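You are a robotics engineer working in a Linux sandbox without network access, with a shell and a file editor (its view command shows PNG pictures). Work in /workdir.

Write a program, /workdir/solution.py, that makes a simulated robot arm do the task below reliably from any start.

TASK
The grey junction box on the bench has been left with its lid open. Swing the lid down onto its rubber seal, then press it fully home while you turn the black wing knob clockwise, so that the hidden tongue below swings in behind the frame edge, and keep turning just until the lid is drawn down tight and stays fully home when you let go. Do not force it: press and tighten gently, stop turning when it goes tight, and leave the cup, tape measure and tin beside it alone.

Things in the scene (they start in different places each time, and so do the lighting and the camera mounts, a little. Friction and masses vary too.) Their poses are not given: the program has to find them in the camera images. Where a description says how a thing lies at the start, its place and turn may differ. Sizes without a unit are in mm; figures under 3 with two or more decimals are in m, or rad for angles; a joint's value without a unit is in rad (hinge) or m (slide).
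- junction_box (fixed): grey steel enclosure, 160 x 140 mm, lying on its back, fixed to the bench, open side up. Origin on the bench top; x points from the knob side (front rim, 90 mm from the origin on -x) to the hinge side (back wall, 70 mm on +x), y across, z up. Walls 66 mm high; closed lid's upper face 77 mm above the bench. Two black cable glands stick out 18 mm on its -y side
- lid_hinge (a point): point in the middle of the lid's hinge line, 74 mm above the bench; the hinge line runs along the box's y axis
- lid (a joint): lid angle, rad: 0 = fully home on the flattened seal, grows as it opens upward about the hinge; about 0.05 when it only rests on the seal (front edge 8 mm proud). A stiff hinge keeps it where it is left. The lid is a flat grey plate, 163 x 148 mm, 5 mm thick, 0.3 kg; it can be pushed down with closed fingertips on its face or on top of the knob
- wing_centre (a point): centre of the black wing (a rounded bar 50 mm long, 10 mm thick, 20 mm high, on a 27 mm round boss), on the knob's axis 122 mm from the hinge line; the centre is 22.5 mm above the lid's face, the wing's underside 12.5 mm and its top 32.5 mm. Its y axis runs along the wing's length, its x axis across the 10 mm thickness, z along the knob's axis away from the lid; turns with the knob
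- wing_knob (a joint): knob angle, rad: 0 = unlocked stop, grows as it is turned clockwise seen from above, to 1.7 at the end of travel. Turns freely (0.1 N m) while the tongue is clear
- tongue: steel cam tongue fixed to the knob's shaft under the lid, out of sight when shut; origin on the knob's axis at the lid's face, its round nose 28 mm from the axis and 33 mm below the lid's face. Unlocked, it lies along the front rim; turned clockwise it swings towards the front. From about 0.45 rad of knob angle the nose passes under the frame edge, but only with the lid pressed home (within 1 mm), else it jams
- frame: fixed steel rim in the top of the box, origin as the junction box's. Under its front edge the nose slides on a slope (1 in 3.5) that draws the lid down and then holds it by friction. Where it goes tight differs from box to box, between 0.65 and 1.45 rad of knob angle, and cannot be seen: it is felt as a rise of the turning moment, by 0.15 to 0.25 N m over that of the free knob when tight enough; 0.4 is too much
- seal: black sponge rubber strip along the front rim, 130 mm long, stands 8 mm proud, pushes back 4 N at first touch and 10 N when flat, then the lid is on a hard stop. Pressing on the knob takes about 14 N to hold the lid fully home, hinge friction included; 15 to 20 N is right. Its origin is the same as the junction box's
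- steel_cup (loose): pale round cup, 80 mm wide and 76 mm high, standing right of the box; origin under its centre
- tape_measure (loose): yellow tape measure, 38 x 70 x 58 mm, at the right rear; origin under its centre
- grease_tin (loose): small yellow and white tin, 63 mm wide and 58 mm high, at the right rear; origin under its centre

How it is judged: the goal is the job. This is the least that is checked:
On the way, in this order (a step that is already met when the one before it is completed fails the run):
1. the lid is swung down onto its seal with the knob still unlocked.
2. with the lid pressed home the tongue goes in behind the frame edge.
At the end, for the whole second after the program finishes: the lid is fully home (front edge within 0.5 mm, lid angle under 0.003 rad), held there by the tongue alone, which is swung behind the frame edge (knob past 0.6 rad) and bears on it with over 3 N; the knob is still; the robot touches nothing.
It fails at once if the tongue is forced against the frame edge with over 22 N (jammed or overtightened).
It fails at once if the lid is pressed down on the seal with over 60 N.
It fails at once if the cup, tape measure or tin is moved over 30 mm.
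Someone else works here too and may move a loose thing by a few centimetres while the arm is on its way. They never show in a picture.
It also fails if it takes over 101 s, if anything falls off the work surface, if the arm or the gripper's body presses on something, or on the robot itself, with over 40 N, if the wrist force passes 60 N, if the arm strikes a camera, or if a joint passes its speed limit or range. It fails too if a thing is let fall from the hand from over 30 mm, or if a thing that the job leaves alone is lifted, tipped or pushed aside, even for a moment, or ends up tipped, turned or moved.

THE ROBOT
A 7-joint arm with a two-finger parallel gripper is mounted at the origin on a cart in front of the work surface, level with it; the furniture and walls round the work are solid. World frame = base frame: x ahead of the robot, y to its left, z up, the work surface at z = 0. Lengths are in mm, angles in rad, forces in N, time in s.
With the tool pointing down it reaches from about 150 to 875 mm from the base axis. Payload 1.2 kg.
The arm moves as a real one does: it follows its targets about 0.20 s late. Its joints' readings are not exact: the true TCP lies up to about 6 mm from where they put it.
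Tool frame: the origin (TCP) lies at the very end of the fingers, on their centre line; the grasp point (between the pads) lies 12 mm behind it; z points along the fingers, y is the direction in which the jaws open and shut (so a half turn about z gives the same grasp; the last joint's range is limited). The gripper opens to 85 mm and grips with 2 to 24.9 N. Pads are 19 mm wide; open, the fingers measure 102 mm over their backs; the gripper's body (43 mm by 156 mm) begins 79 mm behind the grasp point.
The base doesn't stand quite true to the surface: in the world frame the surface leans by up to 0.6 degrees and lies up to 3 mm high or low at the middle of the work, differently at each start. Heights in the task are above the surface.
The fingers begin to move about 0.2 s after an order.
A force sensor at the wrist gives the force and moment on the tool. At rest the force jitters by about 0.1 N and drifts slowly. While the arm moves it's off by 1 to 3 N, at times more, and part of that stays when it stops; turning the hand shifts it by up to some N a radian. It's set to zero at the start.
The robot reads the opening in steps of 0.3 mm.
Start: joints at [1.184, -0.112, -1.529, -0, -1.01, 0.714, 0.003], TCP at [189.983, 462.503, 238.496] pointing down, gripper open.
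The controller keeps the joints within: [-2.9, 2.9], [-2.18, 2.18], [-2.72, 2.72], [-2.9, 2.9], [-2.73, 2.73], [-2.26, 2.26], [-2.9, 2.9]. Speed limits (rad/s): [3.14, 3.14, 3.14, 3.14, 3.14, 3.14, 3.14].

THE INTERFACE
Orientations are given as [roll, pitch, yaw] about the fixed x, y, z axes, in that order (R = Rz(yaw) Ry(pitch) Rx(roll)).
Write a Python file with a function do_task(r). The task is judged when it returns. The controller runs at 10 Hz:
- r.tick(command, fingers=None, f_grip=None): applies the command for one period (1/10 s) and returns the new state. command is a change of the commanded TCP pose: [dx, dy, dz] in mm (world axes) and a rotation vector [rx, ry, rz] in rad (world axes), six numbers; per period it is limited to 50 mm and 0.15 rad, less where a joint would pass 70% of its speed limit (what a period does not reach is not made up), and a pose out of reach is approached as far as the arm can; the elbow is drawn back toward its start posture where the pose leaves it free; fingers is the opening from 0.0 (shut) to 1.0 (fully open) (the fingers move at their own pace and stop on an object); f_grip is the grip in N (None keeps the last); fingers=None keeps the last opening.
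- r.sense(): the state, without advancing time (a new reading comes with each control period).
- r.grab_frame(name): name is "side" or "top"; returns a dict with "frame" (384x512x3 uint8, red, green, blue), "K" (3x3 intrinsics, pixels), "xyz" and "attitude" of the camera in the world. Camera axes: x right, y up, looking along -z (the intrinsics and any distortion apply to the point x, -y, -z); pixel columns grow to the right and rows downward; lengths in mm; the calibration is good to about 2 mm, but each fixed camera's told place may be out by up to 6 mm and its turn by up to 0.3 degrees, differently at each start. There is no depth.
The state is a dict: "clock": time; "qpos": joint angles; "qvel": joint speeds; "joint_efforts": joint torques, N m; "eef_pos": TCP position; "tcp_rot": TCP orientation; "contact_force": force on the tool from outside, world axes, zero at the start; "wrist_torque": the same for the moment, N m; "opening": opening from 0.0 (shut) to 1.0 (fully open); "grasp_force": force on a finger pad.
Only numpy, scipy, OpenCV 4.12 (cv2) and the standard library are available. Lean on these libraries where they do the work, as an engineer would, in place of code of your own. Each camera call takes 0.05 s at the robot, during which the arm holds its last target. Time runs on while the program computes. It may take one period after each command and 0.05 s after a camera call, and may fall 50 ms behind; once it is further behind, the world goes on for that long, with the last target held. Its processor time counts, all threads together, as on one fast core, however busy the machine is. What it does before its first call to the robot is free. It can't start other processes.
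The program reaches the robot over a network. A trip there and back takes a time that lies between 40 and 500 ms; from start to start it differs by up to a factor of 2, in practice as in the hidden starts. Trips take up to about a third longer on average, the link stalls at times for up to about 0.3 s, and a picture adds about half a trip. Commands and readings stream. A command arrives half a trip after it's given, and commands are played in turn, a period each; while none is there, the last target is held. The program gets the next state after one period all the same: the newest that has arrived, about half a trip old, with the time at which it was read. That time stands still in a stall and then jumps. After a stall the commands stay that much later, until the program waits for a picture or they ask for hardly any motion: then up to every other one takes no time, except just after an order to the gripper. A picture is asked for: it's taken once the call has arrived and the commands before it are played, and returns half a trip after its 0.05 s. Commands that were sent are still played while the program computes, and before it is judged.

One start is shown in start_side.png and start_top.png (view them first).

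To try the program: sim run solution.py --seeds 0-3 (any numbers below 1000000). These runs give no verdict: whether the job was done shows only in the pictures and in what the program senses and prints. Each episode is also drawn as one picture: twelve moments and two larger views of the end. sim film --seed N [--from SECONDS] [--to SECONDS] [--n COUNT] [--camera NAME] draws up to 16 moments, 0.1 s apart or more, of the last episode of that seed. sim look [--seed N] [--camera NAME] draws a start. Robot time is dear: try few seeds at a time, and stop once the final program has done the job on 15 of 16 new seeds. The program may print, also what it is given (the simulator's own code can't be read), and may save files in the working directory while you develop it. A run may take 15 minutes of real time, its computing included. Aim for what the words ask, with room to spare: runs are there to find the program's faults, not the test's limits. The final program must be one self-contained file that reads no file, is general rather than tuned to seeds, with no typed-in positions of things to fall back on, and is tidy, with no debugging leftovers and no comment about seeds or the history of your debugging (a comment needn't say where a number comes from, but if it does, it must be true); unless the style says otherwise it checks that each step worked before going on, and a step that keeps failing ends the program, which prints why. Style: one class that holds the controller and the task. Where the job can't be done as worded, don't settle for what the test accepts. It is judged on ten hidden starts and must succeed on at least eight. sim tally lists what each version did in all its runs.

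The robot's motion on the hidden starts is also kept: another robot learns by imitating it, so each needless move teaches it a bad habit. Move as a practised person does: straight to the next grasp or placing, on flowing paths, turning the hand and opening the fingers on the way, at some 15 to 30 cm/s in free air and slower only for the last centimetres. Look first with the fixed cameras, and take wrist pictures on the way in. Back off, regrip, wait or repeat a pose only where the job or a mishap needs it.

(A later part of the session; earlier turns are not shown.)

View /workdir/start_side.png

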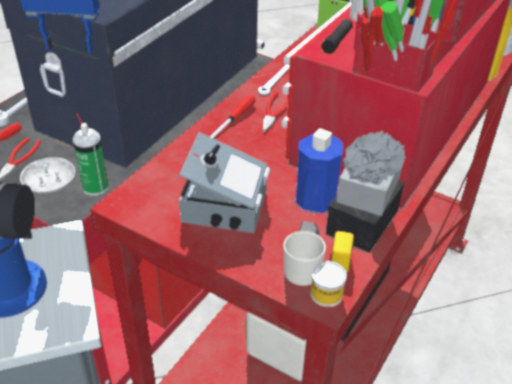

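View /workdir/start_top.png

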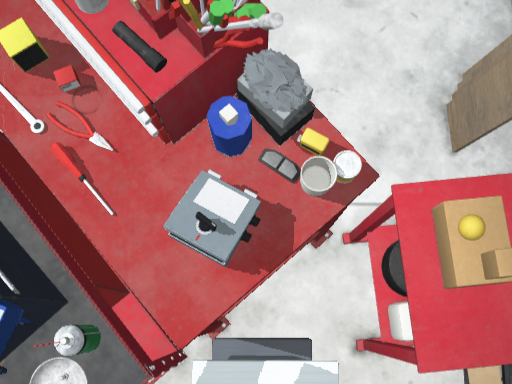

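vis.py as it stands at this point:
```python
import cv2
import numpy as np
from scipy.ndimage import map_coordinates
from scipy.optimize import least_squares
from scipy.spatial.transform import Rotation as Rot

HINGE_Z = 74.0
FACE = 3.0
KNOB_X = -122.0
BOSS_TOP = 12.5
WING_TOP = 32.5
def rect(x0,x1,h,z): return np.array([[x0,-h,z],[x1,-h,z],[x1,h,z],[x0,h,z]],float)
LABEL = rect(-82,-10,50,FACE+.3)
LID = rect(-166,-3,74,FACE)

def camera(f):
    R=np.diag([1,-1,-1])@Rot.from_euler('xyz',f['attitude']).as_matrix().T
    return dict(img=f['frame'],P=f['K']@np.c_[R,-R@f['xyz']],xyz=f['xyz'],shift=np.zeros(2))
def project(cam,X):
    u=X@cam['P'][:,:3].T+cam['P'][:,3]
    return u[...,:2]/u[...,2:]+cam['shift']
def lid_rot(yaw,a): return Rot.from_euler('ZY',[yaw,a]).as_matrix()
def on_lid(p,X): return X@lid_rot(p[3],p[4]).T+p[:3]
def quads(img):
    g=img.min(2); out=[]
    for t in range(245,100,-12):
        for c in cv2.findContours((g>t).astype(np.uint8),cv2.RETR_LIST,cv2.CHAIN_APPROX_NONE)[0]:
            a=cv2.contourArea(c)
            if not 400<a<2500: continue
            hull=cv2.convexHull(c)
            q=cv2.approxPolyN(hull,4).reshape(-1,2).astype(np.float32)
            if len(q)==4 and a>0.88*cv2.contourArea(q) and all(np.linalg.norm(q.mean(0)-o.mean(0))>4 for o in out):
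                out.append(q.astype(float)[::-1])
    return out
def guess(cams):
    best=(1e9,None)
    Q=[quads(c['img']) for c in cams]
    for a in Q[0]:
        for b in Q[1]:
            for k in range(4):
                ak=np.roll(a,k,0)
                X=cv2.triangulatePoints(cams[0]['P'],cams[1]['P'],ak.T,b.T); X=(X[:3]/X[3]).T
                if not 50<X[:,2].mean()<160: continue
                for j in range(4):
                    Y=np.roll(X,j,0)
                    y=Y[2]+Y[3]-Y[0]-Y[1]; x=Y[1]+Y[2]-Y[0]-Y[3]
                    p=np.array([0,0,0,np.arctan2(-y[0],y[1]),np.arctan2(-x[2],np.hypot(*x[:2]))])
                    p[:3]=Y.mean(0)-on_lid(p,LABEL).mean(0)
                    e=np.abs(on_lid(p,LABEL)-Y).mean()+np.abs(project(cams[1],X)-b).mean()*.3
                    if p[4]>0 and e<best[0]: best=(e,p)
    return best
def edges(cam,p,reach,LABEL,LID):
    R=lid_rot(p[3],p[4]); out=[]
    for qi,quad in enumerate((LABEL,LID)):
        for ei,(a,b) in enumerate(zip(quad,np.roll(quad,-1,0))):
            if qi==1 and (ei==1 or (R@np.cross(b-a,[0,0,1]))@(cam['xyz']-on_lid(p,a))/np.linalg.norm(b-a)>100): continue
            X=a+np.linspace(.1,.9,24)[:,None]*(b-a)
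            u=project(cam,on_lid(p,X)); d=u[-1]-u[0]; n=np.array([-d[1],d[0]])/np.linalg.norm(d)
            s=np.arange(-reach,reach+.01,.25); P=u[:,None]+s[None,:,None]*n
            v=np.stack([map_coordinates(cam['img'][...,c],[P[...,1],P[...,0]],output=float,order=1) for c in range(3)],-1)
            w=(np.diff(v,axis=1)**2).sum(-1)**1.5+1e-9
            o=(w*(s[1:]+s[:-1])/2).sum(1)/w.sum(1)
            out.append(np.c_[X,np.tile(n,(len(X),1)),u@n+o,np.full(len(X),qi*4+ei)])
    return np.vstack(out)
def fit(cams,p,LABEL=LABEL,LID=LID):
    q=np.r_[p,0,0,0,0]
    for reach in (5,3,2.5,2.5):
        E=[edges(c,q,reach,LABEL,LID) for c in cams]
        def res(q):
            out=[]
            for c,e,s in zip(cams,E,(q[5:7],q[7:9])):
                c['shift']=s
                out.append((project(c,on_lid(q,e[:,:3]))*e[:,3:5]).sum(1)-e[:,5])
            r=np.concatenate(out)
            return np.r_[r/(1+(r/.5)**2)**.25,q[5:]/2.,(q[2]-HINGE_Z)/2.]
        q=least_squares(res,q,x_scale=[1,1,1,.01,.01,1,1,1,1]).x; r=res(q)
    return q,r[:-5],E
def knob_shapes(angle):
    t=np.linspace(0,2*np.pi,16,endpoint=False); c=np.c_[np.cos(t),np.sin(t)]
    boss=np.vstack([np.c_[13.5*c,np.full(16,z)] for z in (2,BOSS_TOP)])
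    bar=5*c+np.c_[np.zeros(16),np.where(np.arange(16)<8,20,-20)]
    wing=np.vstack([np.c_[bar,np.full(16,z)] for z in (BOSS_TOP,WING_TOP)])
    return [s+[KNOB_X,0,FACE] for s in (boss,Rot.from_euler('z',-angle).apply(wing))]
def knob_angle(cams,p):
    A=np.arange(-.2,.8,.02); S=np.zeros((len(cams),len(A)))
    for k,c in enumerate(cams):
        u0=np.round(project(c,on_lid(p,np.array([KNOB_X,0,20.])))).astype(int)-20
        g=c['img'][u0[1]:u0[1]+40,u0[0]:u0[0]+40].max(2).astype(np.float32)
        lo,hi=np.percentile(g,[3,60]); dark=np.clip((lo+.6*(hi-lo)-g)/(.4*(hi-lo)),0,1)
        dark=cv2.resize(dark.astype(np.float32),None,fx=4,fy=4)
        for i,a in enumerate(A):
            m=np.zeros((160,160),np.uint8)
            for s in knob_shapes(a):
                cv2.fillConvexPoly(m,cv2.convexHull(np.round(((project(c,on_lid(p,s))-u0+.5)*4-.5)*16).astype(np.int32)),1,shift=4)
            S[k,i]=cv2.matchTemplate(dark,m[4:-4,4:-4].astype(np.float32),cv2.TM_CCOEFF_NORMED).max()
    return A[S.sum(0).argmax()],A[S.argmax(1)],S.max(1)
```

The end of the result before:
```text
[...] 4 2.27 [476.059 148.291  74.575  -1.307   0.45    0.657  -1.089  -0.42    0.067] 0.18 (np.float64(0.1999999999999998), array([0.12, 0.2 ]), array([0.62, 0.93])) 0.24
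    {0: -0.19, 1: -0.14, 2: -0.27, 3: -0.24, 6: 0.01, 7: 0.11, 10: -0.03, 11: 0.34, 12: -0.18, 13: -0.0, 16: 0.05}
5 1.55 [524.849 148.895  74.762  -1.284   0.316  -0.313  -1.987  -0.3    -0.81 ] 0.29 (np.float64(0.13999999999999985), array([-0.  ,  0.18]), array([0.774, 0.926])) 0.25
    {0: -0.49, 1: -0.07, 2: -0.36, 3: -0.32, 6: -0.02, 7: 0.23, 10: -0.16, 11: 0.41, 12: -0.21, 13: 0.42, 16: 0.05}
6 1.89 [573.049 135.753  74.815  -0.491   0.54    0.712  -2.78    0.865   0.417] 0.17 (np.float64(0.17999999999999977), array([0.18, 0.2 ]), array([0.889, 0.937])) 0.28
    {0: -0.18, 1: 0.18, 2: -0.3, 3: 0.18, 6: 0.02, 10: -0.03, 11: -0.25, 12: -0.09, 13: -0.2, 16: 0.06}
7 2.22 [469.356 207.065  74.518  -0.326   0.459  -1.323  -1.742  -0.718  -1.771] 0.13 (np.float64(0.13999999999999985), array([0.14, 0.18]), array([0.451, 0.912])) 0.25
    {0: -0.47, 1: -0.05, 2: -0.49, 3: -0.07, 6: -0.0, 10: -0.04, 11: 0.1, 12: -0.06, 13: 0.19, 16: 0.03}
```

```bash
cd /workdir; sed -i 's/LABEL = rect(-82,-10,50,FACE+.3)/LABEL = rect(-83.5,-11.3,50.6,FACE+.3)/' vis.py
cat > logw.py <<'E'

class _Log:
    def __init__(s,r): s.r=r; s.rows=[]; s.frames=[]; s.notes=[]
    def sense(s): return s.r.sense()
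    def tick(s,c,fingers=None,f_grip=None):
        st=s.r.tick(c,fingers=fingers,f_grip=f_grip); s.rows.append(dict(st,cmd=np.array(c),fing=fingers,grip=f_grip)); return st
    def grab_frame(s,n):
        f=s.r.grab_frame(n); s.frames.append((n,len(s.rows),f,s.r.sense())); return f
_do=do_task
def do_task(r):
    import pickle,os
    L=_Log(r); s0=r.sense()
    try: _do(L)
    finally:
        i=0
        while os.path.exists(f'/workdir/data/r{i}.pkl'): i+=1
        pickle.dump(dict(s0=s0,rows=L.rows,frames=L.frames,notes=L.notes),open(f'/workdir/data/r{i}.pkl','wb')); print('log',i)
E
cat > e1_body.py <<'E'

DOWN=np.array([[0,-1,0],[-1,0,0],[0,0,-1.]])
class A:
    def __init__(s,r):
        s.r=r; s.s=r.sense(); s.p=s.s['eef_pos'].copy(); s.R=Rot.from_euler('xyz',s.s['tcp_rot'])
    def step(s,p,R,f=None,g=None):
        s.s=s.r.tick(np.r_[p-s.p,(R*s.R.inv()).as_rotvec()],fingers=f,f_grip=g); s.p=np.array(p);s.R=R
    def wait(s,n,f=None,g=None):
        for _ in range(n): s.step(s.p,s.R,f,g)
    def F(s): return s.s['contact_force']
def do_task(r):
    cams=[camera(r.grab_frame(n)) for n in('side','top')]
    q,_,_=fit(cams,guess(cams)[1]); k=knob_angle(cams,q)[0]; print(q,k)
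    a=A(r)
    def pose(lid,kn,h):
        R=lid_rot(q[3],lid); return q[:3]+R@[KNOB_X,0,FACE+h],Rot.from_matrix(R@Rot.from_euler('z',-kn).as_matrix()@DOWN)
    p1,R1=pose(q[4],k,60); p0,R0=a.p,a.R; n=-R1.as_matrix()[:,2]; w=(R1*R0.inv()).as_rotvec()
    for t in np.linspace(0,1,28)[1:]:
        u=t*t*(3-2*t); c=p1+60*n
        a.step((1-u)**2*p0+2*u*(1-u)*c+u*u*p1,Rot.from_rotvec(w*u)*R0,44/85)
    a.wait(8); print(a.s['eef_pos']-a.p,a.F()); r.grab_frame('side'); r.grab_frame('top')
    for h in np.linspace(60,18,15): a.step(*pose(q[4],k,h))
    a.wait(8); print(a.F()); r.grab_frame('side'); r.grab_frame('top'); F0=a.F().copy()
    a.wait(14,0,6); print('closed',a.s['opening']*85,a.R.inv().apply(a.F()-F0))
    off=np.zeros(3)
    def adm(g=.03):
        y=a.R.as_matrix()[:,1]; off[:]+=y*np.clip(g*(a.F()-F0)@y,-.5,.5)
    for _ in range(15):
        adm(); p,R=pose(q[4],k,18); a.step(p+off,R)
    print('centred',off,a.s['opening']*85,a.R.inv().apply(a.F()-F0))
    for l in np.linspace(q[4],.08,25):
        adm(); p,R=pose(l,k,18); a.step(p+off,R)
        if np.linalg.norm(a.F())>25: return
    a.wait(6); print('swung',off,a.F()-F0)
    l=.08;h=18
    for _ in range(90):
        if l>0: l=max(0,l-.003)
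        else: h-=.3
        adm(); p,R=pose(l,k,h); a.step(p+off,R)
        if (a.F()-F0)[2]>16: break
    a.wait(10,0,24.9); print('pressed',l,h,off,a.F()-F0); r.grab_frame('side'); r.grab_frame('top')
    M0=a.s['wrist_torque'][2]
    while k<1.6:
        k+=.01; d=a.F()-F0; off[:2]+=np.clip(.03*d[:2],-.3,.3); off[2]+=np.clip(.015*(d[2]-18),-.2,.2)
        p,R=pose(l,k,h); a.step(p+off,R)
        if a.s['wrist_torque'][2]-M0>.29 or np.linalg.norm(d)>35: break
    a.wait(8); print('turned',k,off,a.s['wrist_torque'][2]-M0)
    a.wait(8,.5)
    for _ in range(10): a.step(a.p+[0,0,6],a.R)
    a.wait(6); r.grab_frame('side'); r.grab_frame('top')
E
cat vis.py e1_body.py logw.py > e1.py; sim run e1.py --seeds 2-2
cat > show.py <<'E'
import pickle,sys,numpy as np
from scipy.spatial.transform import Rotation as Rot
np.set_printoptions(precision=2,suppress=True,linewidth=220,floatmode='fixed',sign=' ')
d=pickle.load(open(f'data/r{sys.argv[1]}.pkl','rb')); p=d['s0']['eef_pos'].copy(); R=Rot.from_euler('xyz',d['s0']['tcp_rot'])
a,b,st=[int(x) for x in sys.argv[2:5]] if len(sys.argv)>2 else (0,9999,1)
f=lambda v,n=1,w=6:' '.join(f'{x:{w}.{n}f}' for x in v)
for i,s in enumerate(d['rows']):
    p+=s['cmd'][:3]; R=Rot.from_rotvec(s['cmd'][3:])*R; Rm=Rot.from_euler('xyz',s['tcp_rot'])
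    if a<=i<b and i%st==0: print(i,f"{s['clock']:.2f}",'|',f(p),'|',f(s['eef_pos']-p,2),'|',f"{R.as_euler('xyz')[2]:.3f}",f((Rm*R.inv()).as_rotvec()*1e3,0,4),'|F',f(Rm.inv().apply(s['contact_force']),1,5),'|M',f(Rm.inv().apply(s['wrist_torque']),3),'|',f"{s['opening']*85:.1f} {s['grasp_force']:.1f}")
E
python3 show.py 0
```

```text
seed 2: ran (37.23 s, 0.33 s of it while the program computed)
  peaks (forces smoothed over 0.04 s; joint_speed as a share of its limit): {'wrist_N': 16.52, 'joint_speed': 0.33}
  printed:
    [ 5.18141753e+02  9.82608129e+01  7.48810221e+01 -6.97600559e-01
      4.35512926e-01 -8.06631464e-01 -2.50440026e+00 -2.16725743e-01
     -1.50478766e+00] 0.13999999999999985
    [1.30125099 2.39815263 2.48551346] [-0.18180321 -0.76534622 -0.64947446]
    [-0.21513361 -0.64997204 -0.57671559]
    closed 11.390924131411014 [-0.00907523  0.85896072 -0.61344104]
    centred [-0.40901637  0.46728806  0.28553365] 11.390924131411014 [-0.17803855  1.87281411 -1.64959832]
    swung [-0.92674854  1.05028577  0.51601846] [-4.62480993 -0.78629879  2.89273351]
    pressed 0 -0.9000000000000201 [-4.85981662  5.41758139  0.61240924] [-3.48186233 -1.13699881 11.79355273]
    turned 0.9600000000000005 [-10.0550301   -0.56715744  -2.9577749 ] 0.41660555895313284
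    log 0
seed 2 drawn, picture: /workdir/pics/film_9_2.png
1 run
0 0.90 |  190.6  458.9  236.2 |  -2.27   2.64   0.01 | -1.962   -1   -2    2 |F  -0.1   0.1  -0.1 |M  0.001 -0.002  0.014 | 84.9 0.0
1 0.99 |  197.2  451.4  236.2 |  -8.82  10.14  -0.02 | -1.967   -3   -6    7 |F  -0.0  -0.1   0.0 |M -0.016 -0.002 -0.021 | 84.9 0.0
2 1.09 |  207.5  439.6  236.2 | -19.05  21.90   0.20 | -1.976   -6  -13   17 |F   0.1  -0.0   0.1 |M -0.007 -0.002 -0.013 | 84.9 0.0
3 1.19 |  221.1  424.1  236.2 | -28.81  35.65   2.78 | -1.987   -6  -24   29 |F   0.2   0.2  -0.5 |M  0.004 -0.010  0.004 | 78.9 0.0
4 1.30 |  237.2  405.6  236.0 | -37.17  46.70   3.90 | -2.000   -7  -33   36 |F   0.3   0.1   0.1 |M -0.043 -0.014 -0.003 | 65.6 0.0
5 1.39 |  255.4  384.8  235.7 | -45.90  56.63   4.05 | -2.016  -12  -41   45 |F   0.2  -0.0   0.7 |M -0.015 -0.011 -0.004 | 53.7 0.0
6 1.49 |  274.9  362.4  235.2 | -52.18  64.39   4.62 | -2.034  -15  -47   52 |F  -0.1  -0.4   0.5 |M -0.003 -0.020 -0.008 | 45.3 0.0
7 1.60 |  295.1  339.2  234.4 | -55.22  68.51   5.35 | -2.054  -18  -52   57 |F  -0.6   0.3   0.3 |M -0.002 -0.007  0.005 | 44.2 0.0
8 1.68 |  315.6  315.7  233.3 | -60.78  75.41   6.24 | -2.075  -22  -60   65 |F   0.1  -0.1   0.5 |M  0.012 -0.000 -0.004 | 43.9 0.0
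9 1.80 |  335.6  292.6  231.8 | -58.39  73.50   7.11 | -2.097  -23  -63   66 |F   0.1   0.3   0.3 |M  0.027 -0.009  0.007 | 43.9 0.0
10 1.89 |  354.9  270.3  230.0 | -59.19  75.11   8.21 | -2.120  -26  -68   72 |F   0.2   0.1  -0.7 |M  0.041 -0.005 -0.017 | 43.9 0.0
11 1.98 |  373.0  249.4  227.8 | -58.74  74.86   9.69 | -2.144  -29  -74   76 |F  -0.1   0.7   0.8 |M  0.063 -0.005  0.011 | 43.9 0.0
12 2.10 |  389.5  230.3  225.2 | -51.89  65.10   9.74 | -2.169  -33  -76   74 |F  -0.1  -0.6   0.5 |M  0.064  0.005  0.010 | 43.9 0.0
13 2.19 |  404.2  213.1  222.3 | -49.48  60.52   9.68 | -2.193  -37  -76   74 |F  -0.6   0.2   0.4 |M  0.077 -0.011 -0.010 | 43.9 0.0
14 2.30 |  417.0  198.1  219.1 | -44.50  52.93  10.59 | -2.217  -39  -75   70 |F  -0.0  -0.5   0.1 |M  0.074 -0.011  0.004 | 43.9 0.0
15 2.38 |  427.8  185.4  215.5 | -42.85  51.01  12.21 | -2.241  -41  -79   78 |F   0.9   0.4   0.4 |M  0.097 -0.006 -0.012 | 43.9 0.0
16 2.49 |  436.5  175.0  211.8 | -35.93  42.85  13.02 | -2.264  -40  -78   77 |F   0.5  -0.0   0.3 |M  0.108 -0.006 -0.006 | 43.9 0.0
17 2.60 |  443.3  166.8  207.9 | -28.23  33.24  13.52 | -2.285  -38  -74   71 |F   0.2  -0.3   0.1 |M  0.121 -0.012 -0.028 | 43.9 0.0
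18 2.70 |  448.3  160.6  203.9 | -22.19  25.82  14.00 | -2.306  -37  -72   67 |F   0.7  -0.1   0.4 |M  0.124 -0.006  0.005 | 43.9 0.0
19 2.78 |  451.7  156.3  200.0 | -17.82  20.58  14.81 | -2.325  -37  -73   67 |F   0.2  -0.4   1.1 |M  0.154 -0.023 -0.014 | 43.9 0.0
20 2.90 |  453.8  153.6  196.3 | -11.31  12.64  14.07 | -2.342  -33  -65   59 |F   0.4   0.1   0.8 |M  0.161 -0.019  0.006 | 43.9 0.0
21 2.98 |  454.8  152.1  192.8 |  -7.71   9.05  14.51 | -2.358  -31  -63   57 |F   0.6  -0.5   0.3 |M  0.169 -0.023 -0.005 | 43.9 0.0
22 3.09 |  455.0  151.5  189.7 |  -3.48   5.52  13.67 | -2.371  -26  -56   50 |F   0.3  -0.4   0.4 |M  0.167 -0.018 -0.011 | 43.9 0.0
23 3.20 |  454.7  151.5  187.1 |  -0.47   3.04  12.30 | -2.381  -21  -48   43 |F   0.8  -0.4   0.3 |M  0.180 -0.002 -0.013 | 43.9 0.0
24 3.30 |  454.3  151.8  185.1 |   1.32   1.54  10.82 | -2.389  -16  -41   35 |F   0.7  -0.8   0.2 |M  0.194 -0.024 -0.012 | 43.9 0.0
25 3.38 |  453.9  152.1  183.9 |   2.20   0.78   9.54 | -2.394  -13  -35   29 |F   0.7  -0.5   0.4 |M  0.193 -0.033 -0.007 | 43.9 0.0
26 3.49 |  453.7  152.2  183.4 |   3.00   0.61   7.72 | -2.395   -8  -26   18 |F   0.8  -0.4   0.5 |M  0.184 -0.026 -0.006 | 43.9 0.0
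27 3.58 |  453.7  152.2  183.4 |   3.42   0.79   6.52 | -2.395   -3  -21   10 |F   0.6  -0.5   0.4 |M  0.199 -0.013  0.004 | 43.9 0.0
28 3.70 |  453.7  152.2  183.4 |   3.68   1.05   5.51 | -2.395   -0  -16    3 |F   0.7  -0.6   0.3 |M  0.202 -0.023 -0.013 | 43.9 0.0
29 3.79 |  453.7  152.2  183.4 |   3.14   1.12   4.43 | -2.395    1  -12    0 |F   0.7  -0.4   0.4 |M  0.189 -0.030 -0.008 | 43.9 0.0
30 3.90 |  453.7  152.2  183.4 |   2.50   1.33   3.50 | -2.395    2  -10   -1 |F   0.6  -0.4   0.4 |M  0.189 -0.035 -0.007 | 43.9 0.0
31 3.98 |  453.7  152.2  183.4 |   2.07   1.72   3.07 | -2.395    2   -9   -1 |F   0.5  -0.5   0.5 |M  0.204 -0.026 -0.009 | 43.9 0.0
32 4.10 |  453.7  152.2  183.4 |   1.35   2.72   2.73 | -2.395    2   -7    1 |F   0.7  -0.7   0.4 |M  0.209 -0.020 -0.006 | 43.9 0.0
33 4.19 |  453.7  152.2  183.4 |   0.98   3.36   2.64 | -2.395    3   -7    2 |F   0.7  -0.2   0.5 |M  0.175 -0.032 -0.017 | 43.9 0.0
34 4.30 |  453.7  152.2  183.4 |   1.31   2.43   2.51 | -2.395    3   -7    0 |F   0.6  -0.7   0.4 |M  0.202 -0.033 -0.013 | 43.9 0.0
35 4.86 |  453.7  152.2  183.4 |   1.68   0.87   2.34 | -2.395    2   -7   -3 |F   0.4  -0.6   0.4 |M  0.200 -0.024 -0.018 | 43.9 0.0
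36 4.94 |  452.8  153.0  180.7 |   2.66   0.01   5.04 | -2.395    2   -7   -3 |F   0.5  -0.5   0.4 |M  0.201 -0.026  0.006 | 43.9 0.0
37 5.06 |  451.8  153.8  178.0 |   3.65  -0.83   7.74 | -2.395    2   -7   -3 |F   0.6  -0.4   0.4 |M  0.179 -0.027  0.011 | 43.9 0.0
38 5.15 |  450.8  154.6  175.3 |   4.44  -1.61   9.57 | -2.395    2   -7   -4 |F   0.8  -0.6   0.4 |M  0.211 -0.017 -0.003 | 43.9 0.0
39 5.24 |  449.8  155.5  172.6 |   4.67  -2.29  10.27 | -2.395    2   -5   -4 |F   0.6  -0.6   0.5 |M  0.206 -0.032 -0.009 | 43.9 0.0
40 5.34 |  448.9  156.3  169.8 |   4.59  -2.38  10.21 | -2.395    2   -4   -4 |F   0.7  -0.5   0.5 |M  0.197 -0.025 -0.024 | 43.9 0.0
41 5.44 |  447.9  157.1  167.1 |   4.67  -2.24   9.93 | -2.395    2   -4   -4 |F   0.7  -0.3   0.5 |M  0.208 -0.031 -0.006 | 43.9 0.0
42 5.56 |  446.9  157.9  164.4 |   4.48  -1.90   9.33 | -2.395    2   -3   -4 |F   0.8  -0.1   0.5 |M  0.199 -0.043 -0.006 | 43.9 0.0
43 5.66 |  446.0  158.7  161.7 |   4.55  -1.73   9.72 | -2.395    2   -4   -3 |F   0.7  -0.6   0.6 |M  0.201 -0.031 -0.025 | 43.9 0.0
44 5.75 |  445.0  159.5  159.0 |   4.67  -1.70  10.33 | -2.395    2   -5   -3 |F   0.7  -0.7   0.4 |M  0.182 -0.040 -0.004 | 43.9 0.0
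45 5.86 |  444.0  160.3  156.2 |   4.62  -1.58  10.41 | -2.395    2   -6   -3 |F   1.0  -0.7   0.3 |M  0.184 -0.055 -0.020 | 43.9 0.0
46 5.95 |  443.1  161.2  153.5 |   4.72  -1.64  10.79 | -2.395    2   -6   -3 |F   0.7  -0.5   0.6 |M  0.195 -0.041 -0.016 | 43.9 0.0
47 6.05 |  442.1  162.0  150.8 |   4.73  -1.65  10.88 | -2.395    2   -7   -3 |F   0.8  -0.1   0.4 |M  0.208 -0.030 -0.003 | 43.9 0.0
48 6.15 |  441.1  162.8  148.1 |   4.74  -1.69  10.91 | -2.395    2   -7   -3 |F   0.5  -0.4   0.6 |M  0.203 -0.039 -0.010 | 43.9 0.0
49 6.24 |  440.1  163.6  145.4 |   4.83  -1.79  11.13 | -2.395    2   -7   -3 |F   0.8  -0.6   0.5 |M  0.216 -0.020 -0.015 | 43.9 0.0
50 6.36 |  440.1  163.6  145.4 |   3.71  -0.90   7.95 | -2.395    2   -7   -3 |F   0.7  -0.4   0.7 |M  0.210 -0.044  0.003 | 43.9 0.0
51 6.44 |  440.1  163.6  145.4 |   2.90  -0.26   5.68 | -2.395    2   -7   -3 |F   0.5  -0.4   0.4 |M  0.209 -0.038 -0.003 | 43.9 0.0
52 6.55 |  440.1  163.6  145.4 |   2.06   0.36   3.57 | -2.395    2   -6   -3 |F   0.6  -0.7   0.5 |M  0.205 -0.044 -0.012 | 43.9 0.0
53 6.63 |  440.1  163.6  145.4 |   1.85   0.66   2.88 | -2.395    2   -7   -3 |F   0.8  -0.5   0.6 |M  0.208 -0.015 -0.008 | 43.9 0.0
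54 6.76 |  440.1  163.6  145.4 |   1.77   0.83   2.53 | -2.395    2   -7   -3 |F   0.6  -0.6   0.5 |M  0.210 -0.027 -0.012 | 43.9 0.0
55 6.85 |  440.1  163.6  145.4 |   1.77   0.88   2.45 | -2.395    2   -7   -3 |F   0.6  -0.6   0.4 |M  0.212 -0.035 -0.016 | 43.9 0.0
56 6.96 |  440.1  163.6  145.4 |   1.79   0.91   2.41 | -2.395    2   -7   -3 |F   0.5  -0.5   0.4 |M  0.202 -0.023 -0.014 | 43.9 0.0
57 7.06 |  440.1  163.6  145.4 |   1.81   0.93   2.39 | -2.395    2   -7   -3 |F   0.6  -0.6   0.4 |M  0.203 -0.029  0.002 | 43.9 0.0
58 7.61 |  440.1  163.6  145.4 |   1.78   0.96   2.38 | -2.395    2   -7   -3 |F   0.5  -0.5   0.3 |M  0.200 -0.036 -0.030 | 43.9 0.0
59 7.71 |  440.1  163.6  145.4 |   1.74   0.96   2.39 | -2.395    2   -7   -3 |F   0.7  -0.5   0.5 |M  0.185 -0.011  0.001 | 43.9 0.0
60 7.80 |  440.1  163.6  145.4 |   1.71   0.95   2.39 | -2.395    2   -7   -3 |F   0.6  -0.5   0.4 |M  0.204 -0.028 -0.009 | 43.9 0.0
61 7.90 |  440.1  163.6  145.4 |   1.67   0.95   2.39 | -2.395    2   -7   -3 |F   0.7  -0.5   0.6 |M  0.189 -0.019 -0.002 | 37.7 0.0
62 8.00 |  440.1  163.6  145.4 |   1.66   0.95   2.38 | -2.395    2   -7   -3 |F   0.6  -0.6   0.4 |M  0.191 -0.033  0.009 | 25.5 0.0
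63 8.11 |  440.1  163.6  145.4 |   1.50   1.05   2.47 | -2.395    2   -6   -3 |F   0.0  -0.5  -0.1 |M -0.244 -0.088 -0.030 | 11.7 2.1
64 8.20 |  440.1  163.6  145.4 |   1.38   1.23   2.50 | -2.395    0   -4   -9 |F   0.7  -0.1  -0.2 |M  0.086 -0.032  0.036 | 11.1 5.8
65 8.30 |  440.1  163.6  145.4 |   1.37   1.24   2.51 | -2.395    1   -5   -7 |F   0.7  -0.0   0.1 |M  0.124 -0.023  0.069 | 11.1 5.8
66 8.40 |  440.1  163.6  145.4 |   1.37   1.24   2.51 | -2.395    2   -5   -5 |F   0.6  -0.1   0.0 |M  0.104 -0.039  0.072 | 11.1 5.8
67 8.50 |  440.1  163.6  145.4 |   1.37   1.24   2.51 | -2.395    2   -6   -4 |F   0.6  -0.2   0.0 |M  0.103 -0.026  0.073 | 11.1 5.9
68 8.60 |  440.1  163.6  145.4 |   1.38   1.24   2.50 | -2.395    2   -6   -4 |F   0.7  -0.1  -0.1 |M  0.091 -0.018  0.081 | 11.4 5.9
69 8.70 |  440.1  163.6  145.4 |   1.38   1.23   2.50 | -2.395    2   -6   -3 |F   0.7   0.0  -0.2 |M  0.081 -0.019  0.079 | 11.4 5.9
70 8.80 |  440.1  163.6  145.4 |   1.38   1.23   2.50 | -2.395    2   -6   -3 |F   0.7   0.2  -0.2 |M  0.045 -0.028  0.073 | 11.4 5.9
71 8.90 |  440.1  163.6  145.4 |   1.38   1.22   2.49 | -2.395    2   -6   -3 |F   0.6   0.3  -0.2 |M  0.022 -0.037  0.077 | 11.4 5.9
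72 9.01 |  440.1  163.6  145.4 |   1.40   1.20   2.47 | -2.395    2   -6   -3 |F   0.6   0.5  -0.3 |M -0.003 -0.050  0.081 | 11.4 5.9
73 9.09 |  440.1  163.6  145.4 |   1.42   1.17   2.46 | -2.395    2   -6   -3 |F   0.6   0.5  -0.4 |M -0.038 -0.061  0.076 | 11.4 5.9
74 9.20 |  440.1  163.7  145.4 |   1.44   1.14   2.44 | -2.395    2   -6   -3 |F   0.5   0.7  -0.4 |M -0.057 -0.062  0.085 | 11.4 5.9
75 9.30 |  440.1  163.7  145.4 |   1.46   1.11   2.42 | -2.395    2   -6   -3 |F   0.5   0.8  -0.5 |M -0.071 -0.071  0.084 | 11.4 5.9
76 9.40 |  440.0  163.7  145.4 |   1.49   1.08   2.40 | -2.395    2   -6   -3 |F   0.4   0.9  -0.6 |M -0.088 -0.064  0.080 | 11.4 5.9
77 9.50 |  440.0  163.7  145.5 |   1.52   1.05   2.38 | -2.395    2   -7   -3 |F   0.3   0.9  -0.6 |M -0.090 -0.078  0.088 | 11.4 5.9
78 9.60 |  440.0  163.8  145.5 |   1.54   1.01   2.36 | -2.395    2   -7   -3 |F   0.4   1.0  -0.7 |M -0.127 -0.079  0.073 | 11.4 5.9
79 9.62 |  440.0  163.8  145.5 |   1.57   0.98   2.34 | -2.395    2   -7   -3 |F   0.4   1.1  -0.6 |M -0.112 -0.086  0.073 | 11.4 5.9
80 9.80 |  439.9  163.8  145.5 |   1.60   0.95   2.32 | -2.395    2   -7   -3 |F   0.4   1.1  -0.8 |M -0.136 -0.090  0.070 | 11.4 5.9
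81 9.90 |  439.9  163.9  145.5 |   1.63   0.91   2.29 | -2.395    2   -7   -3 |F   0.4   1.3  -0.8 |M -0.158 -0.095  0.077 | 11.4 5.9
82 10.01 |  439.9  163.9  145.6 |   1.66   0.87   2.27 | -2.395    2   -7   -3 |F   0.4   1.3  -0.8 |M -0.153 -0.099  0.068 | 11.4 5.9
83 10.10 |  439.8  163.9  145.6 |   1.70   0.83   2.24 | -2.395    2   -7   -3 |F   0.3   1.3  -0.7 |M -0.177 -0.094  0.082 | 11.4 5.9
84 10.19 |  439.8  164.0  145.6 |   1.73   0.79   2.22 | -2.395    2   -7   -3 |F   0.4   1.3  -0.9 |M -0.142 -0.086  0.068 | 11.4 5.9
85 10.30 |  439.8  164.0  145.6 |   1.76   0.75   2.19 | -2.395    2   -7   -3 |F   0.3   1.3  -0.9 |M -0.173 -0.090  0.082 | 11.4 5.9
86 10.41 |  439.7  164.1  145.7 |   1.80   0.72   2.17 | -2.395    2   -7   -3 |F   0.4   1.3  -1.2 |M -0.169 -0.077  0.064 | 11.4 5.9
87 10.50 |  439.7  164.1  145.7 |   1.82   0.69   2.13 | -2.395    2   -7   -3 |F   0.4   1.2  -1.2 |M -0.150 -0.088  0.058 | 11.4 5.9
88 10.61 |  438.9  164.8  144.2 |   2.63   0.01   3.61 | -2.396   11    5   -3 |F   0.5   1.0  -1.2 |M -0.125 -0.077  0.075 | 11.4 5.9
89 10.69 |  438.1  165.5  142.7 |   3.43  -0.67   5.11 | -2.397   21   16   -3 |F   0.4   1.0  -1.3 |M -0.102 -0.061  0.095 | 11.4 5.9
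90 10.81 |  437.3  166.1  141.1 |   4.16  -1.28   6.53 | -2.398   29   27   -3 |F   0.7   1.2  -1.0 |M -0.121 -0.021  0.060 | 11.4 5.9
91 10.90 |  436.5  166.8  139.6 |   4.78  -1.82   7.81 | -2.399   34   33   -3 |F   1.0   0.8  -1.5 |M -0.082  0.032  0.089 | 11.4 5.9
92 11.01 |  435.8  167.4  138.0 |   4.76  -1.82   8.08 | -2.399   36   35   -3 |F   1.1   0.6  -1.4 |M -0.058  0.052  0.074 | 11.4 5.9
93 11.11 |  435.1  168.0  136.5 |   4.62  -1.74   8.17 | -2.400   37   36   -2 |F   1.3   1.0  -1.2 |M -0.038  0.061  0.087 | 11.4 5.9
94 11.20 |  434.3  168.6  134.9 |   4.54  -1.70   8.34 | -2.401   38   37   -2 |F   1.1   0.6  -1.4 |M -0.014  0.059  0.080 | 11.4 5.9
95 11.30 |  433.7  169.2  133.3 |   4.38  -1.60   8.38 | -2.401   38   37   -2 |F   1.3   0.5  -1.2 |M  0.009  0.089  0.065 | 11.4 5.9
96 11.39 |  433.0  169.8  131.7 |   4.28  -1.55   8.55 | -2.402   39   38   -2 |F   1.7   0.2  -1.1 |M  0.010  0.086  0.075 | 11.4 5.9
97 11.50 |  432.3  170.3  130.0 |   4.06  -1.40   8.47 | -2.403   38   37   -2 |F   1.5   0.3  -1.0 |M  0.029  0.120  0.051 | 11.4 5.9
98 11.60 |  431.7  170.9  128.4 |   3.92  -1.32   8.55 | -2.403   38   37   -2 |F   1.4   0.3  -1.1 |M  0.021  0.087  0.074 | 11.4 5.9
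99 11.69 |  431.1  171.4  126.7 |   3.84  -1.30   8.78 | -2.404   39   39   -2 |F   1.4   0.2  -1.1 |M  0.007  0.094  0.066 | 11.4 5.9
100 11.80 |  430.5  171.9  125.1 |   3.63  -1.17   8.71 | -2.404   38   38   -2 |F   1.4   0.5  -1.4 |M  0.024  0.079  0.085 | 11.4 5.9
101 11.91 |  430.0  172.4  123.4 |   3.42  -1.04   8.64 | -2.405   38   37   -2 |F   1.2   0.2  -1.3 |M  0.010  0.088  0.063 | 11.4 5.9
102 12.01 |  429.4  172.8  121.7 |   3.27  -0.96   8.70 | -2.405   38   37   -1 |F   1.3   0.2  -1.4 |M -0.004  0.062  0.079 | 11.4 5.9
103 12.10 |  428.9  173.3  120.0 |   3.17  -0.91   8.89 | -2.406   38   38   -1 |F   1.2   0.4  -1.1 |M -0.003  0.076  0.079 | 11.4 5.9
104 12.20 |  428.4  173.7  118.3 |   3.01  -0.81   8.88 | -2.406   38   39   -1 |F   1.5   0.2  -1.5 |M -0.009  0.108  0.075 | 11.4 5.9
< truncated lines 122-239 >
....553  0.065 | 10.0 24.6
223 24.63 |  419.2  181.8   77.0 |   9.35   2.19   9.88 | -2.468   10  -27   38 |F   3.5   0.5 -11.4 |M -0.324  0.552 -0.011 | 10.0 24.6
224 24.71 |  419.1  181.8   76.9 |   9.41   2.25   9.87 | -2.478   10  -27   42 |F   3.7   0.4 -11.3 |M -0.314  0.554 -0.072 | 10.0 24.7
225 24.82 |  419.0  181.7   76.8 |   9.52   2.24   9.80 | -2.488    9  -28   42 |F   3.4   0.3 -11.5 |M -0.287  0.546 -0.097 | 10.0 24.8
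226 24.92 |  418.9  181.7   76.7 |   9.68   2.20   9.81 | -2.498    9  -28   43 |F   3.3   0.1 -11.6 |M -0.260  0.559 -0.103 | 10.0 24.8
227 25.03 |  418.8  181.6   76.6 |   9.85   2.13   9.86 | -2.508    9  -28   41 |F   3.4   0.2 -12.1 |M -0.248  0.576 -0.115 | 10.0 24.7
228 25.06 |  418.7  181.6   76.6 |   9.96   2.15   9.94 | -2.518    9  -28   48 |F   3.5   0.2 -12.2 |M -0.238  0.575 -0.100 | 10.0 24.7
229 25.23 |  418.6  181.5   76.5 |  10.19   2.02  10.00 | -2.528    9  -28   40 |F   3.4   0.0 -13.0 |M -0.247  0.602 -0.105 | 10.0 24.7
230 25.33 |  418.5  181.5   76.4 |  10.34   1.99  10.07 | -2.538    9  -29   43 |F   3.7  -0.0 -13.1 |M -0.224  0.601 -0.099 | 10.0 24.7
231 25.43 |  418.4  181.4   76.3 |  10.48   1.97  10.13 | -2.548    9  -29   46 |F   3.7   0.1 -13.6 |M -0.225  0.623 -0.095 | 10.0 24.7
232 25.52 |  418.4  181.4   76.3 |  10.60   1.95  10.16 | -2.558    9  -29   48 |F   3.7   0.1 -13.9 |M -0.266  0.610 -0.107 | 10.0 24.8
233 25.62 |  418.3  181.3   76.2 |  10.77   1.90  10.22 | -2.568    9  -29   48 |F   3.7   0.2 -14.0 |M -0.267  0.619 -0.117 | 10.0 24.8
234 25.73 |  418.2  181.3   76.2 |  10.95   1.84  10.26 | -2.578    9  -29   48 |F   3.8  -0.0 -14.8 |M -0.233  0.637 -0.094 | 10.0 24.8
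235 25.82 |  418.1  181.2   76.1 |  11.11   1.80  10.30 | -2.588    9  -29   49 |F   3.6  -0.0 -14.5 |M -0.217  0.638 -0.106 | 10.0 24.8
236 25.93 |  418.0  181.2   76.1 |  11.28   1.73  10.34 | -2.598    9  -30   48 |F   3.4  -0.3 -14.6 |M -0.216  0.617 -0.114 | 10.0 24.8
237 26.02 |  417.9  181.2   76.0 |  11.44   1.68  10.39 | -2.608    9  -30   49 |F   3.5  -0.2 -14.8 |M -0.183  0.593 -0.115 | 10.0 24.8
238 26.12 |  417.8  181.1   76.0 |  11.60   1.61  10.43 | -2.618    9  -30   48 |F   3.6  -0.3 -14.7 |M -0.190  0.595 -0.101 | 10.0 24.8
239 26.23 |  417.7  181.1   76.0 |  11.77   1.54  10.48 | -2.628    9  -31   46 |F   3.5  -0.4 -14.7 |M -0.203  0.583 -0.113 | 10.0 24.8
240 26.32 |  417.6  181.0   75.9 |  11.91   1.50  10.52 | -2.638    9  -31   48 |F   3.5  -0.5 -14.5 |M -0.142  0.606 -0.127 | 10.0 24.8
241 26.37 |  417.5  181.0   75.9 |  12.03   1.50  10.56 | -2.648    9  -31   53 |F   3.4  -0.6 -14.4 |M -0.124  0.592 -0.114 | 10.0 24.8
242 26.37 |  417.4  180.9   75.8 |  12.12   1.55  10.61 | -2.658    9  -31   63 |F   3.4  -0.6 -14.4 |M -0.124  0.592 -0.114 | 10.0 24.8
243 26.62 |  417.3  180.8   75.8 |  12.33   1.35  10.64 | -2.668    9  -32   48 |F   3.3  -1.1 -14.8 |M -0.090  0.569 -0.129 | 10.0 24.8
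244 26.73 |  417.3  180.8   75.7 |  12.46   1.32  10.68 | -2.678    8  -32   49 |F   3.5  -1.2 -14.6 |M -0.043  0.543 -0.130 | 10.0 24.8
245 26.82 |  417.2  180.7   75.7 |  12.59   1.29  10.73 | -2.688    8  -33   51 |F   3.2  -1.3 -14.9 |M -0.041  0.549 -0.121 | 10.0 24.8
246 26.93 |  417.1  180.7   75.7 |  12.72   1.25  10.77 | -2.698    8  -33   51 |F   3.3  -1.2 -14.7 |M -0.041  0.550 -0.112 | 10.0 24.8
247 27.03 |  417.0  180.6   75.6 |  12.86   1.19  10.81 | -2.708    8  -33   51 |F   3.1  -1.2 -14.7 |M -0.020  0.542 -0.126 | 10.0 24.8
248 27.12 |  417.0  180.5   75.6 |  12.99   1.16  10.85 | -2.718    8  -34   52 |F   3.0  -1.2 -14.6 |M -0.029  0.537 -0.119 | 10.0 24.8
249 27.23 |  416.9  180.5   75.5 |  13.12   1.09  10.90 | -2.728    7  -34   51 |F   2.9  -1.5 -14.6 |M -0.012  0.520 -0.121 | 10.0 24.8
250 27.32 |  416.8  180.4   75.5 |  13.24   1.04  10.94 | -2.738    7  -34   52 |F   2.9  -1.3 -14.8 |M -0.000  0.517 -0.133 | 10.0 24.8
251 27.43 |  416.8  180.4   75.4 |  13.36   0.99  10.98 | -2.748    7  -35   52 |F   2.9  -1.3 -14.8 |M -0.012  0.516 -0.119 | 10.0 24.8
252 27.53 |  416.7  180.3   75.4 |  13.49   0.92  11.02 | -2.758    7  -35   51 |F   2.8  -1.5 -14.8 |M -0.004  0.504 -0.132 | 10.0 24.8
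253 27.62 |  416.6  180.2   75.4 |  13.60   0.87  11.06 | -2.768    7  -35   52 |F   2.7  -1.6 -14.8 |M -0.003  0.506 -0.151 | 10.0 24.8
254 27.73 |  416.6  180.2   75.3 |  13.70   0.84  11.09 | -2.778    7  -36   52 |F   2.5  -1.4 -15.2 |M  0.017  0.503 -0.108 | 10.0 24.8
255 27.82 |  416.5  180.1   75.3 |  13.81   0.77  11.12 | -2.788    6  -36   52 |F   2.8  -1.5 -14.8 |M -0.002  0.488 -0.130 | 10.0 24.8
256 27.93 |  416.4  180.1   75.2 |  13.93   0.71  11.16 | -2.798    6  -36   51 |F   2.7  -1.5 -14.8 |M  0.009  0.459 -0.130 | 10.0 24.8
257 28.03 |  416.4  180.0   75.2 |  14.05   0.64  11.21 | -2.808    6  -37   51 |F   2.4  -1.7 -14.9 |M  0.016  0.451 -0.123 | 10.0 24.8
258 28.12 |  416.3  180.0   75.2 |  14.14   0.59  11.25 | -2.818    6  -37   52 |F   2.5  -1.6 -15.0 |M  0.009  0.477 -0.130 | 10.0 24.8
259 28.23 |  416.2  179.9   75.1 |  14.26   0.52  11.28 | -2.828    5  -37   51 |F   2.3  -1.7 -15.1 |M  0.005  0.448 -0.124 | 10.0 24.8
260 28.33 |  416.2  179.8   75.1 |  14.36   0.45  11.32 | -2.838    5  -37   51 |F   2.4  -1.7 -15.1 |M  0.028  0.442 -0.135 | 10.0 24.8
261 28.36 |  416.1  179.8   75.1 |  14.43   0.48  11.35 | -2.848    5  -37   59 |F   2.4  -1.7 -15.2 |M  0.028  0.458 -0.124 | 10.0 24.8
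262 28.52 |  416.1  179.7   75.0 |  14.56   0.34  11.39 | -2.858    5  -38   52 |F   2.1  -1.8 -15.1 |M  0.024  0.440 -0.128 | 10.0 24.8
263 28.63 |  416.0  179.7   75.0 |  14.65   0.27  11.42 | -2.868    4  -38   51 |F   2.1  -1.8 -14.4 |M -0.003  0.442 -0.113 | 10.0 24.8
264 28.73 |  416.0  179.6   74.9 |  14.74   0.21  11.46 | -2.878    4  -38   51 |F   1.9  -2.0 -15.2 |M  0.032  0.434 -0.132 | 10.0 24.9
265 28.82 |  415.9  179.6   74.9 |  14.82   0.17  11.50 | -2.888    4  -39   53 |F   2.0  -1.8 -15.3 |M  0.032  0.419 -0.129 | 10.0 24.9
266 28.93 |  415.9  179.5   74.9 |  14.91   0.09  11.53 | -2.898    4  -39   52 |F   2.1  -1.7 -15.2 |M  0.053  0.426 -0.144 | 10.0 24.8
267 29.02 |  415.8  179.5   74.8 |  15.00   0.03  11.56 | -2.908    4  -39   52 |F   2.1  -2.1 -15.2 |M  0.095  0.416 -0.131 | 10.0 24.8
268 29.12 |  415.8  179.4   74.8 |  15.08  -0.03  11.60 | -2.918    3  -39   53 |F   2.0  -2.4 -15.2 |M  0.145  0.400 -0.138 | 10.0 24.8
269 29.23 |  415.7  179.3   74.8 |  15.17  -0.08  11.63 | -2.928    3  -39   53 |F   2.1  -2.7 -15.5 |M  0.162  0.400 -0.140 | 10.0 24.8
270 29.32 |  415.7  179.2   74.7 |  15.24  -0.10  11.65 | -2.938    3  -40   53 |F   1.9  -2.6 -15.2 |M  0.186  0.378 -0.129 | 10.0 24.9
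271 29.43 |  415.6  179.2   74.7 |  15.32  -0.15  11.69 | -2.948    3  -40   53 |F   1.8  -2.8 -15.4 |M  0.213  0.394 -0.143 | 10.0 24.9
272 29.52 |  415.6  179.1   74.7 |  15.39  -0.19  11.72 | -2.958    3  -40   53 |F   1.8  -2.9 -15.6 |M  0.249  0.397 -0.142 | 10.0 24.9
273 29.62 |  415.5  179.0   74.6 |  15.46  -0.23  11.74 | -2.968    2  -40   53 |F   1.9  -3.3 -15.5 |M  0.263  0.374 -0.150 | 10.0 24.9
274 29.73 |  415.5  178.9   74.6 |  15.53  -0.26  11.77 | -2.978    2  -40   52 |F   1.8  -3.1 -15.6 |M  0.295  0.373 -0.141 | 10.0 24.9
275 29.82 |  415.4  178.8   74.6 |  15.60  -0.28  11.80 | -2.988    2  -40   54 |F   1.8  -3.3 -15.5 |M  0.339  0.366 -0.154 | 10.0 24.9
276 29.93 |  415.4  178.8   74.6 |  15.67  -0.33  11.83 | -2.998    2  -41   52 |F   1.9  -3.7 -15.4 |M  0.367  0.345 -0.148 | 10.0 24.9
277 30.03 |  415.3  178.7   74.5 |  15.75  -0.33  11.86 | -3.008    1  -41   53 |F   1.7  -3.8 -15.6 |M  0.392  0.334 -0.168 | 10.0 24.9
278 30.13 |  415.3  178.5   74.5 |  15.81  -0.34  11.88 | -3.018    1  -41   53 |F   1.5  -3.9 -15.7 |M  0.428  0.292 -0.136 | 10.0 24.9
279 30.22 |  415.3  178.4   74.5 |  15.86  -0.34  11.91 | -3.028    1  -41   54 |F   1.5  -3.7 -15.6 |M  0.453  0.300 -0.166 | 10.0 24.9
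280 30.33 |  415.2  178.3   74.4 |  15.92  -0.38  11.94 | -3.038    1  -41   53 |F   1.5  -4.2 -15.9 |M  0.478  0.303 -0.164 | 10.0 24.9
281 30.43 |  415.2  178.2   74.4 |  15.99  -0.37  11.96 | -3.048    1  -42   54 |F   1.3  -4.2 -15.9 |M  0.519  0.274 -0.163 | 10.0 24.9
282 30.53 |  415.1  178.1   74.4 |  16.03  -0.38  11.99 | -3.058    0  -42   53 |F   1.2  -4.3 -15.6 |M  0.522  0.259 -0.146 | 10.0 24.9
283 30.63 |  415.1  178.0   74.4 |  16.08  -0.38  12.01 | -3.068    0  -42   53 |F   1.4  -4.5 -15.9 |M  0.547  0.254 -0.154 | 10.0 24.9
284 30.63 |  415.1  177.9   74.3 |  16.12  -0.26  12.03 | -3.078    0  -42   63 |F   1.4  -4.5 -15.9 |M  0.547  0.254 -0.154 | 10.0 24.9
285 30.63 |  415.0  177.8   74.3 |  16.16  -0.14  12.05 | -3.088   -0  -42   73 |F   1.4  -4.5 -15.9 |M  0.547  0.254 -0.154 | 10.0 24.9
286 30.92 |  415.0  177.6   74.3 |  16.24  -0.37  12.08 | -3.098   -0  -42   55 |F   1.0  -4.8 -15.8 |M  0.599  0.209 -0.157 | 10.0 24.9
287 31.03 |  415.0  177.5   74.3 |  16.28  -0.37  12.10 | -3.108   -0  -42   55 |F   1.0  -4.7 -15.8 |M  0.598  0.221 -0.174 | 10.0 24.9
288 31.12 |  414.9  177.4   74.2 |  16.34  -0.31  12.11 | -3.118   -0  -42   58 |F   0.9  -4.8 -15.9 |M  0.587  0.179 -0.152 | 10.0 24.9
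289 31.23 |  414.9  177.3   74.2 |  16.38  -0.31  12.13 | -3.128   -0  -42   58 |F   0.9  -4.8 -15.8 |M  0.623  0.179 -0.162 | 10.0 24.9
290 31.32 |  414.9  177.1   74.2 |  16.42  -0.29  12.16 | -3.138   -0  -43   60 |F   0.7  -4.9 -15.9 |M  0.627  0.173 -0.156 | 10.0 24.9
291 31.43 |  414.9  177.0   74.2 |  16.45  -0.29  12.18 | 3.135   -0  -43   60 |F   0.8  -4.7 -16.1 |M  0.635  0.164 -0.154 | 10.0 24.9
292 31.53 |  414.8  176.9   74.2 |  16.49  -0.30  12.21 | 3.125   -1  -43   59 |F   0.9  -4.7 -16.0 |M  0.653  0.168 -0.158 | 10.0 24.9
293 31.63 |  414.8  176.8   74.1 |  16.53  -0.30  12.23 | 3.115   -1  -43   59 |F   0.7  -4.7 -16.0 |M  0.651  0.169 -0.178 | 10.0 24.9
294 31.73 |  414.8  176.6   74.1 |  16.56  -0.31  12.25 | 3.105   -1  -43   59 |F   0.8  -4.8 -16.2 |M  0.660  0.157 -0.163 | 10.0 24.9
295 31.83 |  414.7  176.5   74.1 |  16.59  -0.31  12.27 | 3.095   -1  -43   59 |F   0.6  -4.8 -16.0 |M  0.676  0.158 -0.182 | 10.0 24.9
296 31.92 |  414.7  176.4   74.1 |  16.62  -0.29  12.28 | 3.085   -1  -43   61 |F   0.7  -4.7 -16.1 |M  0.690  0.142 -0.179 | 10.0 24.9
297 32.03 |  414.7  176.3   74.0 |  16.64  -0.30  12.29 | 3.075   -1  -43   60 |F   0.9  -4.5 -16.1 |M  0.694  0.133 -0.216 | 10.0 24.9
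298 32.12 |  414.6  176.2   74.0 |  16.67  -0.29  12.30 | 3.065   -1  -43   62 |F   0.8  -4.8 -16.0 |M  0.742  0.104 -0.216 | 10.0 24.9
299 32.23 |  414.6  176.0   74.0 |  16.70  -0.29  12.30 | 3.055   -1  -43   61 |F   0.7  -4.6 -16.2 |M  0.744  0.076 -0.252 | 10.0 24.9
300 32.33 |  414.6  176.0   74.0 |  16.68  -0.40  12.29 | 3.055   -1  -43   53 |F   0.7  -4.5 -16.2 |M  0.747  0.078 -0.275 | 10.0 24.9
301 32.42 |  414.6  176.0   74.0 |  16.67  -0.51  12.27 | 3.055   -1  -43   43 |F   0.8  -4.7 -16.1 |M  0.788  0.044 -0.283 | 10.0 24.9
302 32.48 |  414.6  176.0   74.0 |  16.66  -0.57  12.26 | 3.055   -1  -43   39 |F   0.9  -4.6 -16.2 |M  0.785  0.029 -0.298 | 10.0 24.9
303 32.62 |  414.6  176.0   74.0 |  16.63  -0.73  12.24 | 3.055   -1  -43   25 |F   1.0  -4.8 -16.1 |M  0.820 -0.016 -0.337 | 10.0 25.0
304 32.73 |  414.6  176.0   74.0 |  16.61  -0.80  12.23 | 3.055   -1  -43   18 |F   0.8  -4.6 -16.1 |M  0.838 -0.035 -0.358 | 10.0 25.0
305 32.83 |  414.6  176.0   74.0 |  16.61  -0.83  12.22 | 3.055   -1  -43   15 |F   0.8  -4.6 -16.2 |M  0.839 -0.038 -0.340 | 10.0 25.0
306 32.92 |  414.6  176.0   74.0 |  16.60  -0.85  12.22 | 3.055   -1  -43   14 |F   0.7  -4.6 -16.2 |M  0.829 -0.030 -0.344 | 10.0 25.0
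307 33.02 |  414.6  176.0   74.0 |  16.60  -0.85  12.21 | 3.055   -1  -43   14 |F   0.8  -4.5 -16.2 |M  0.843 -0.038 -0.357 | 10.0 25.0
308 33.12 |  414.6  176.0   74.0 |  16.60  -0.85  12.22 | 3.055   -1  -43   14 |F   0.8  -4.7 -16.2 |M  0.843 -0.064 -0.326 | 10.0 25.0
309 33.23 |  414.6  176.0   74.0 |  16.60  -0.86  12.22 | 3.055   -1  -43   13 |F   0.8  -4.6 -16.1 |M  0.842 -0.040 -0.374 | 10.0 25.0
310 33.31 |  414.6  176.0   74.0 |  16.60  -0.86  12.22 | 3.055   -1  -43   13 |F   0.7  -4.6 -16.2 |M  0.852 -0.047 -0.363 | 10.0 25.0
311 33.42 |  414.6  176.0   74.0 |  16.79   1.09  11.65 | 3.055    4  -45    3 |F   0.9  -1.2 -14.2 |M  0.168 -0.106 -0.014 | 14.4 7.4
312 33.53 |  414.6  176.0   74.0 |  17.35   7.44  11.93 | 3.055   14  -50    3 |F   1.8   0.6 -13.3 |M -0.076  0.098 -0.008 | 27.1 6.5
313 33.63 |  414.6  176.0   74.0 |  17.92  12.98  12.32 | 3.055   25  -53    1 |F   3.4   7.9 -11.9 |M -1.328  0.407  0.075 | 39.1 5.8
314 33.73 |  414.6  176.0   74.0 |  17.97  14.35  12.41 | 3.055   27  -54    3 |F   3.0   7.8 -11.7 |M -1.435  0.317  0.039 | 42.0 5.8
315 33.83 |  414.6  176.0   74.0 |  17.97  14.59  12.43 | 3.055   27  -54    3 |F   2.7   7.6 -11.7 |M -1.354  0.262  0.060 | 42.3 5.7
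316 33.93 |  414.6  176.0   80.0 |  17.96  14.62   6.43 | 3.055   27  -54    4 |F   2.5   7.3 -11.5 |M -1.317  0.268  0.053 | 42.3 5.7
317 34.02 |  414.6  176.0   86.0 |  17.96  14.62   0.43 | 3.055   27  -54    4 |F   2.4   7.3 -11.6 |M -1.310  0.249  0.046 | 42.3 5.7
318 34.12 |  414.6  176.0   92.0 |  17.93  14.61  -5.50 | 3.055   27  -55    4 |F   2.1   7.6  -9.6 |M -1.360  0.162  0.022 | 42.3 4.6
319 34.23 |  414.6  176.0   98.0 |  13.55   8.39 -12.20 | 3.055   13  -42   11 |F  -1.2  -0.3  -0.6 |M -0.071 -0.132 -0.021 | 42.6 0.0
320 34.33 |  414.6  176.0  104.0 |   2.14   0.88 -18.97 | 3.055   -3   -9    1 |F   1.7  -1.0   0.3 |M -0.003 -0.001 -0.016 | 42.6 0.0
321 34.42 |  414.6  176.0  110.0 |   4.19   0.36 -19.52 | 3.055   -1  -13   -2 |F   1.8  -0.9  -0.5 |M -0.011 -0.011 -0.016 | 42.6 0.0
322 34.47 |  414.6  176.0  116.0 |   2.85  -0.62 -22.92 | 3.055   -3   -9   -3 |F   1.5  -1.0   0.3 |M -0.017 -0.003 -0.032 | 42.6 0.0
323 34.63 |  414.6  176.0  122.0 |   3.00  -0.87 -17.96 | 3.055   -4   -8   -4 |F   1.7  -0.7  -0.0 |M -0.014 -0.019 -0.029 | 42.6 0.0
324 34.72 |  414.6  176.0  128.0 |   2.69  -0.69 -19.58 | 3.055   -4   -8   -3 |F   1.7  -1.3   0.1 |M -0.002 -0.014 -0.032 | 42.6 0.0
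325 34.83 |  414.6  176.0  134.0 |   2.09  -0.18 -21.04 | 3.055   -4   -7   -2 |F   1.6  -1.0   0.1 |M -0.015 -0.017 -0.021 | 42.6 0.0
326 34.92 |  414.6  176.0  134.0 |   1.79   0.62 -15.80 | 3.055   -4   -7   -0 |F   1.7  -1.0   0.1 |M -0.017 -0.003 -0.025 | 42.6 0.0
327 35.02 |  414.6  176.0  134.0 |   1.48   1.51 -10.50 | 3.055   -4   -7    1 |F   1.9  -0.9   0.4 |M  0.004  0.004 -0.027 | 42.6 0.0
328 35.12 |  414.6  176.0  134.0 |   1.04   2.78  -4.13 | 3.055   -3   -7    4 |F   1.7  -0.9   0.4 |M -0.018 -0.015 -0.023 | 42.6 0.0
329 35.23 |  414.6  176.0  134.0 |   1.26   2.85  -0.10 | 3.055   -3   -8    4 |F   1.3  -1.0  -0.2 |M -0.006 -0.010 -0.023 | 42.6 0.0
330 35.33 |  414.6  176.0  134.0 |   1.07   2.56   1.46 | 3.055   -3   -7    4 |F   1.4  -1.0   0.1 |M -0.010 -0.009 -0.033 | 42.6 0.0
331 35.43 |  414.6  176.0  134.0 |   1.06   2.19   1.89 | 3.055   -3   -7    3 |F   1.7  -0.9   0.1 |M -0.002 -0.004 -0.022 | 42.6 0.0
```

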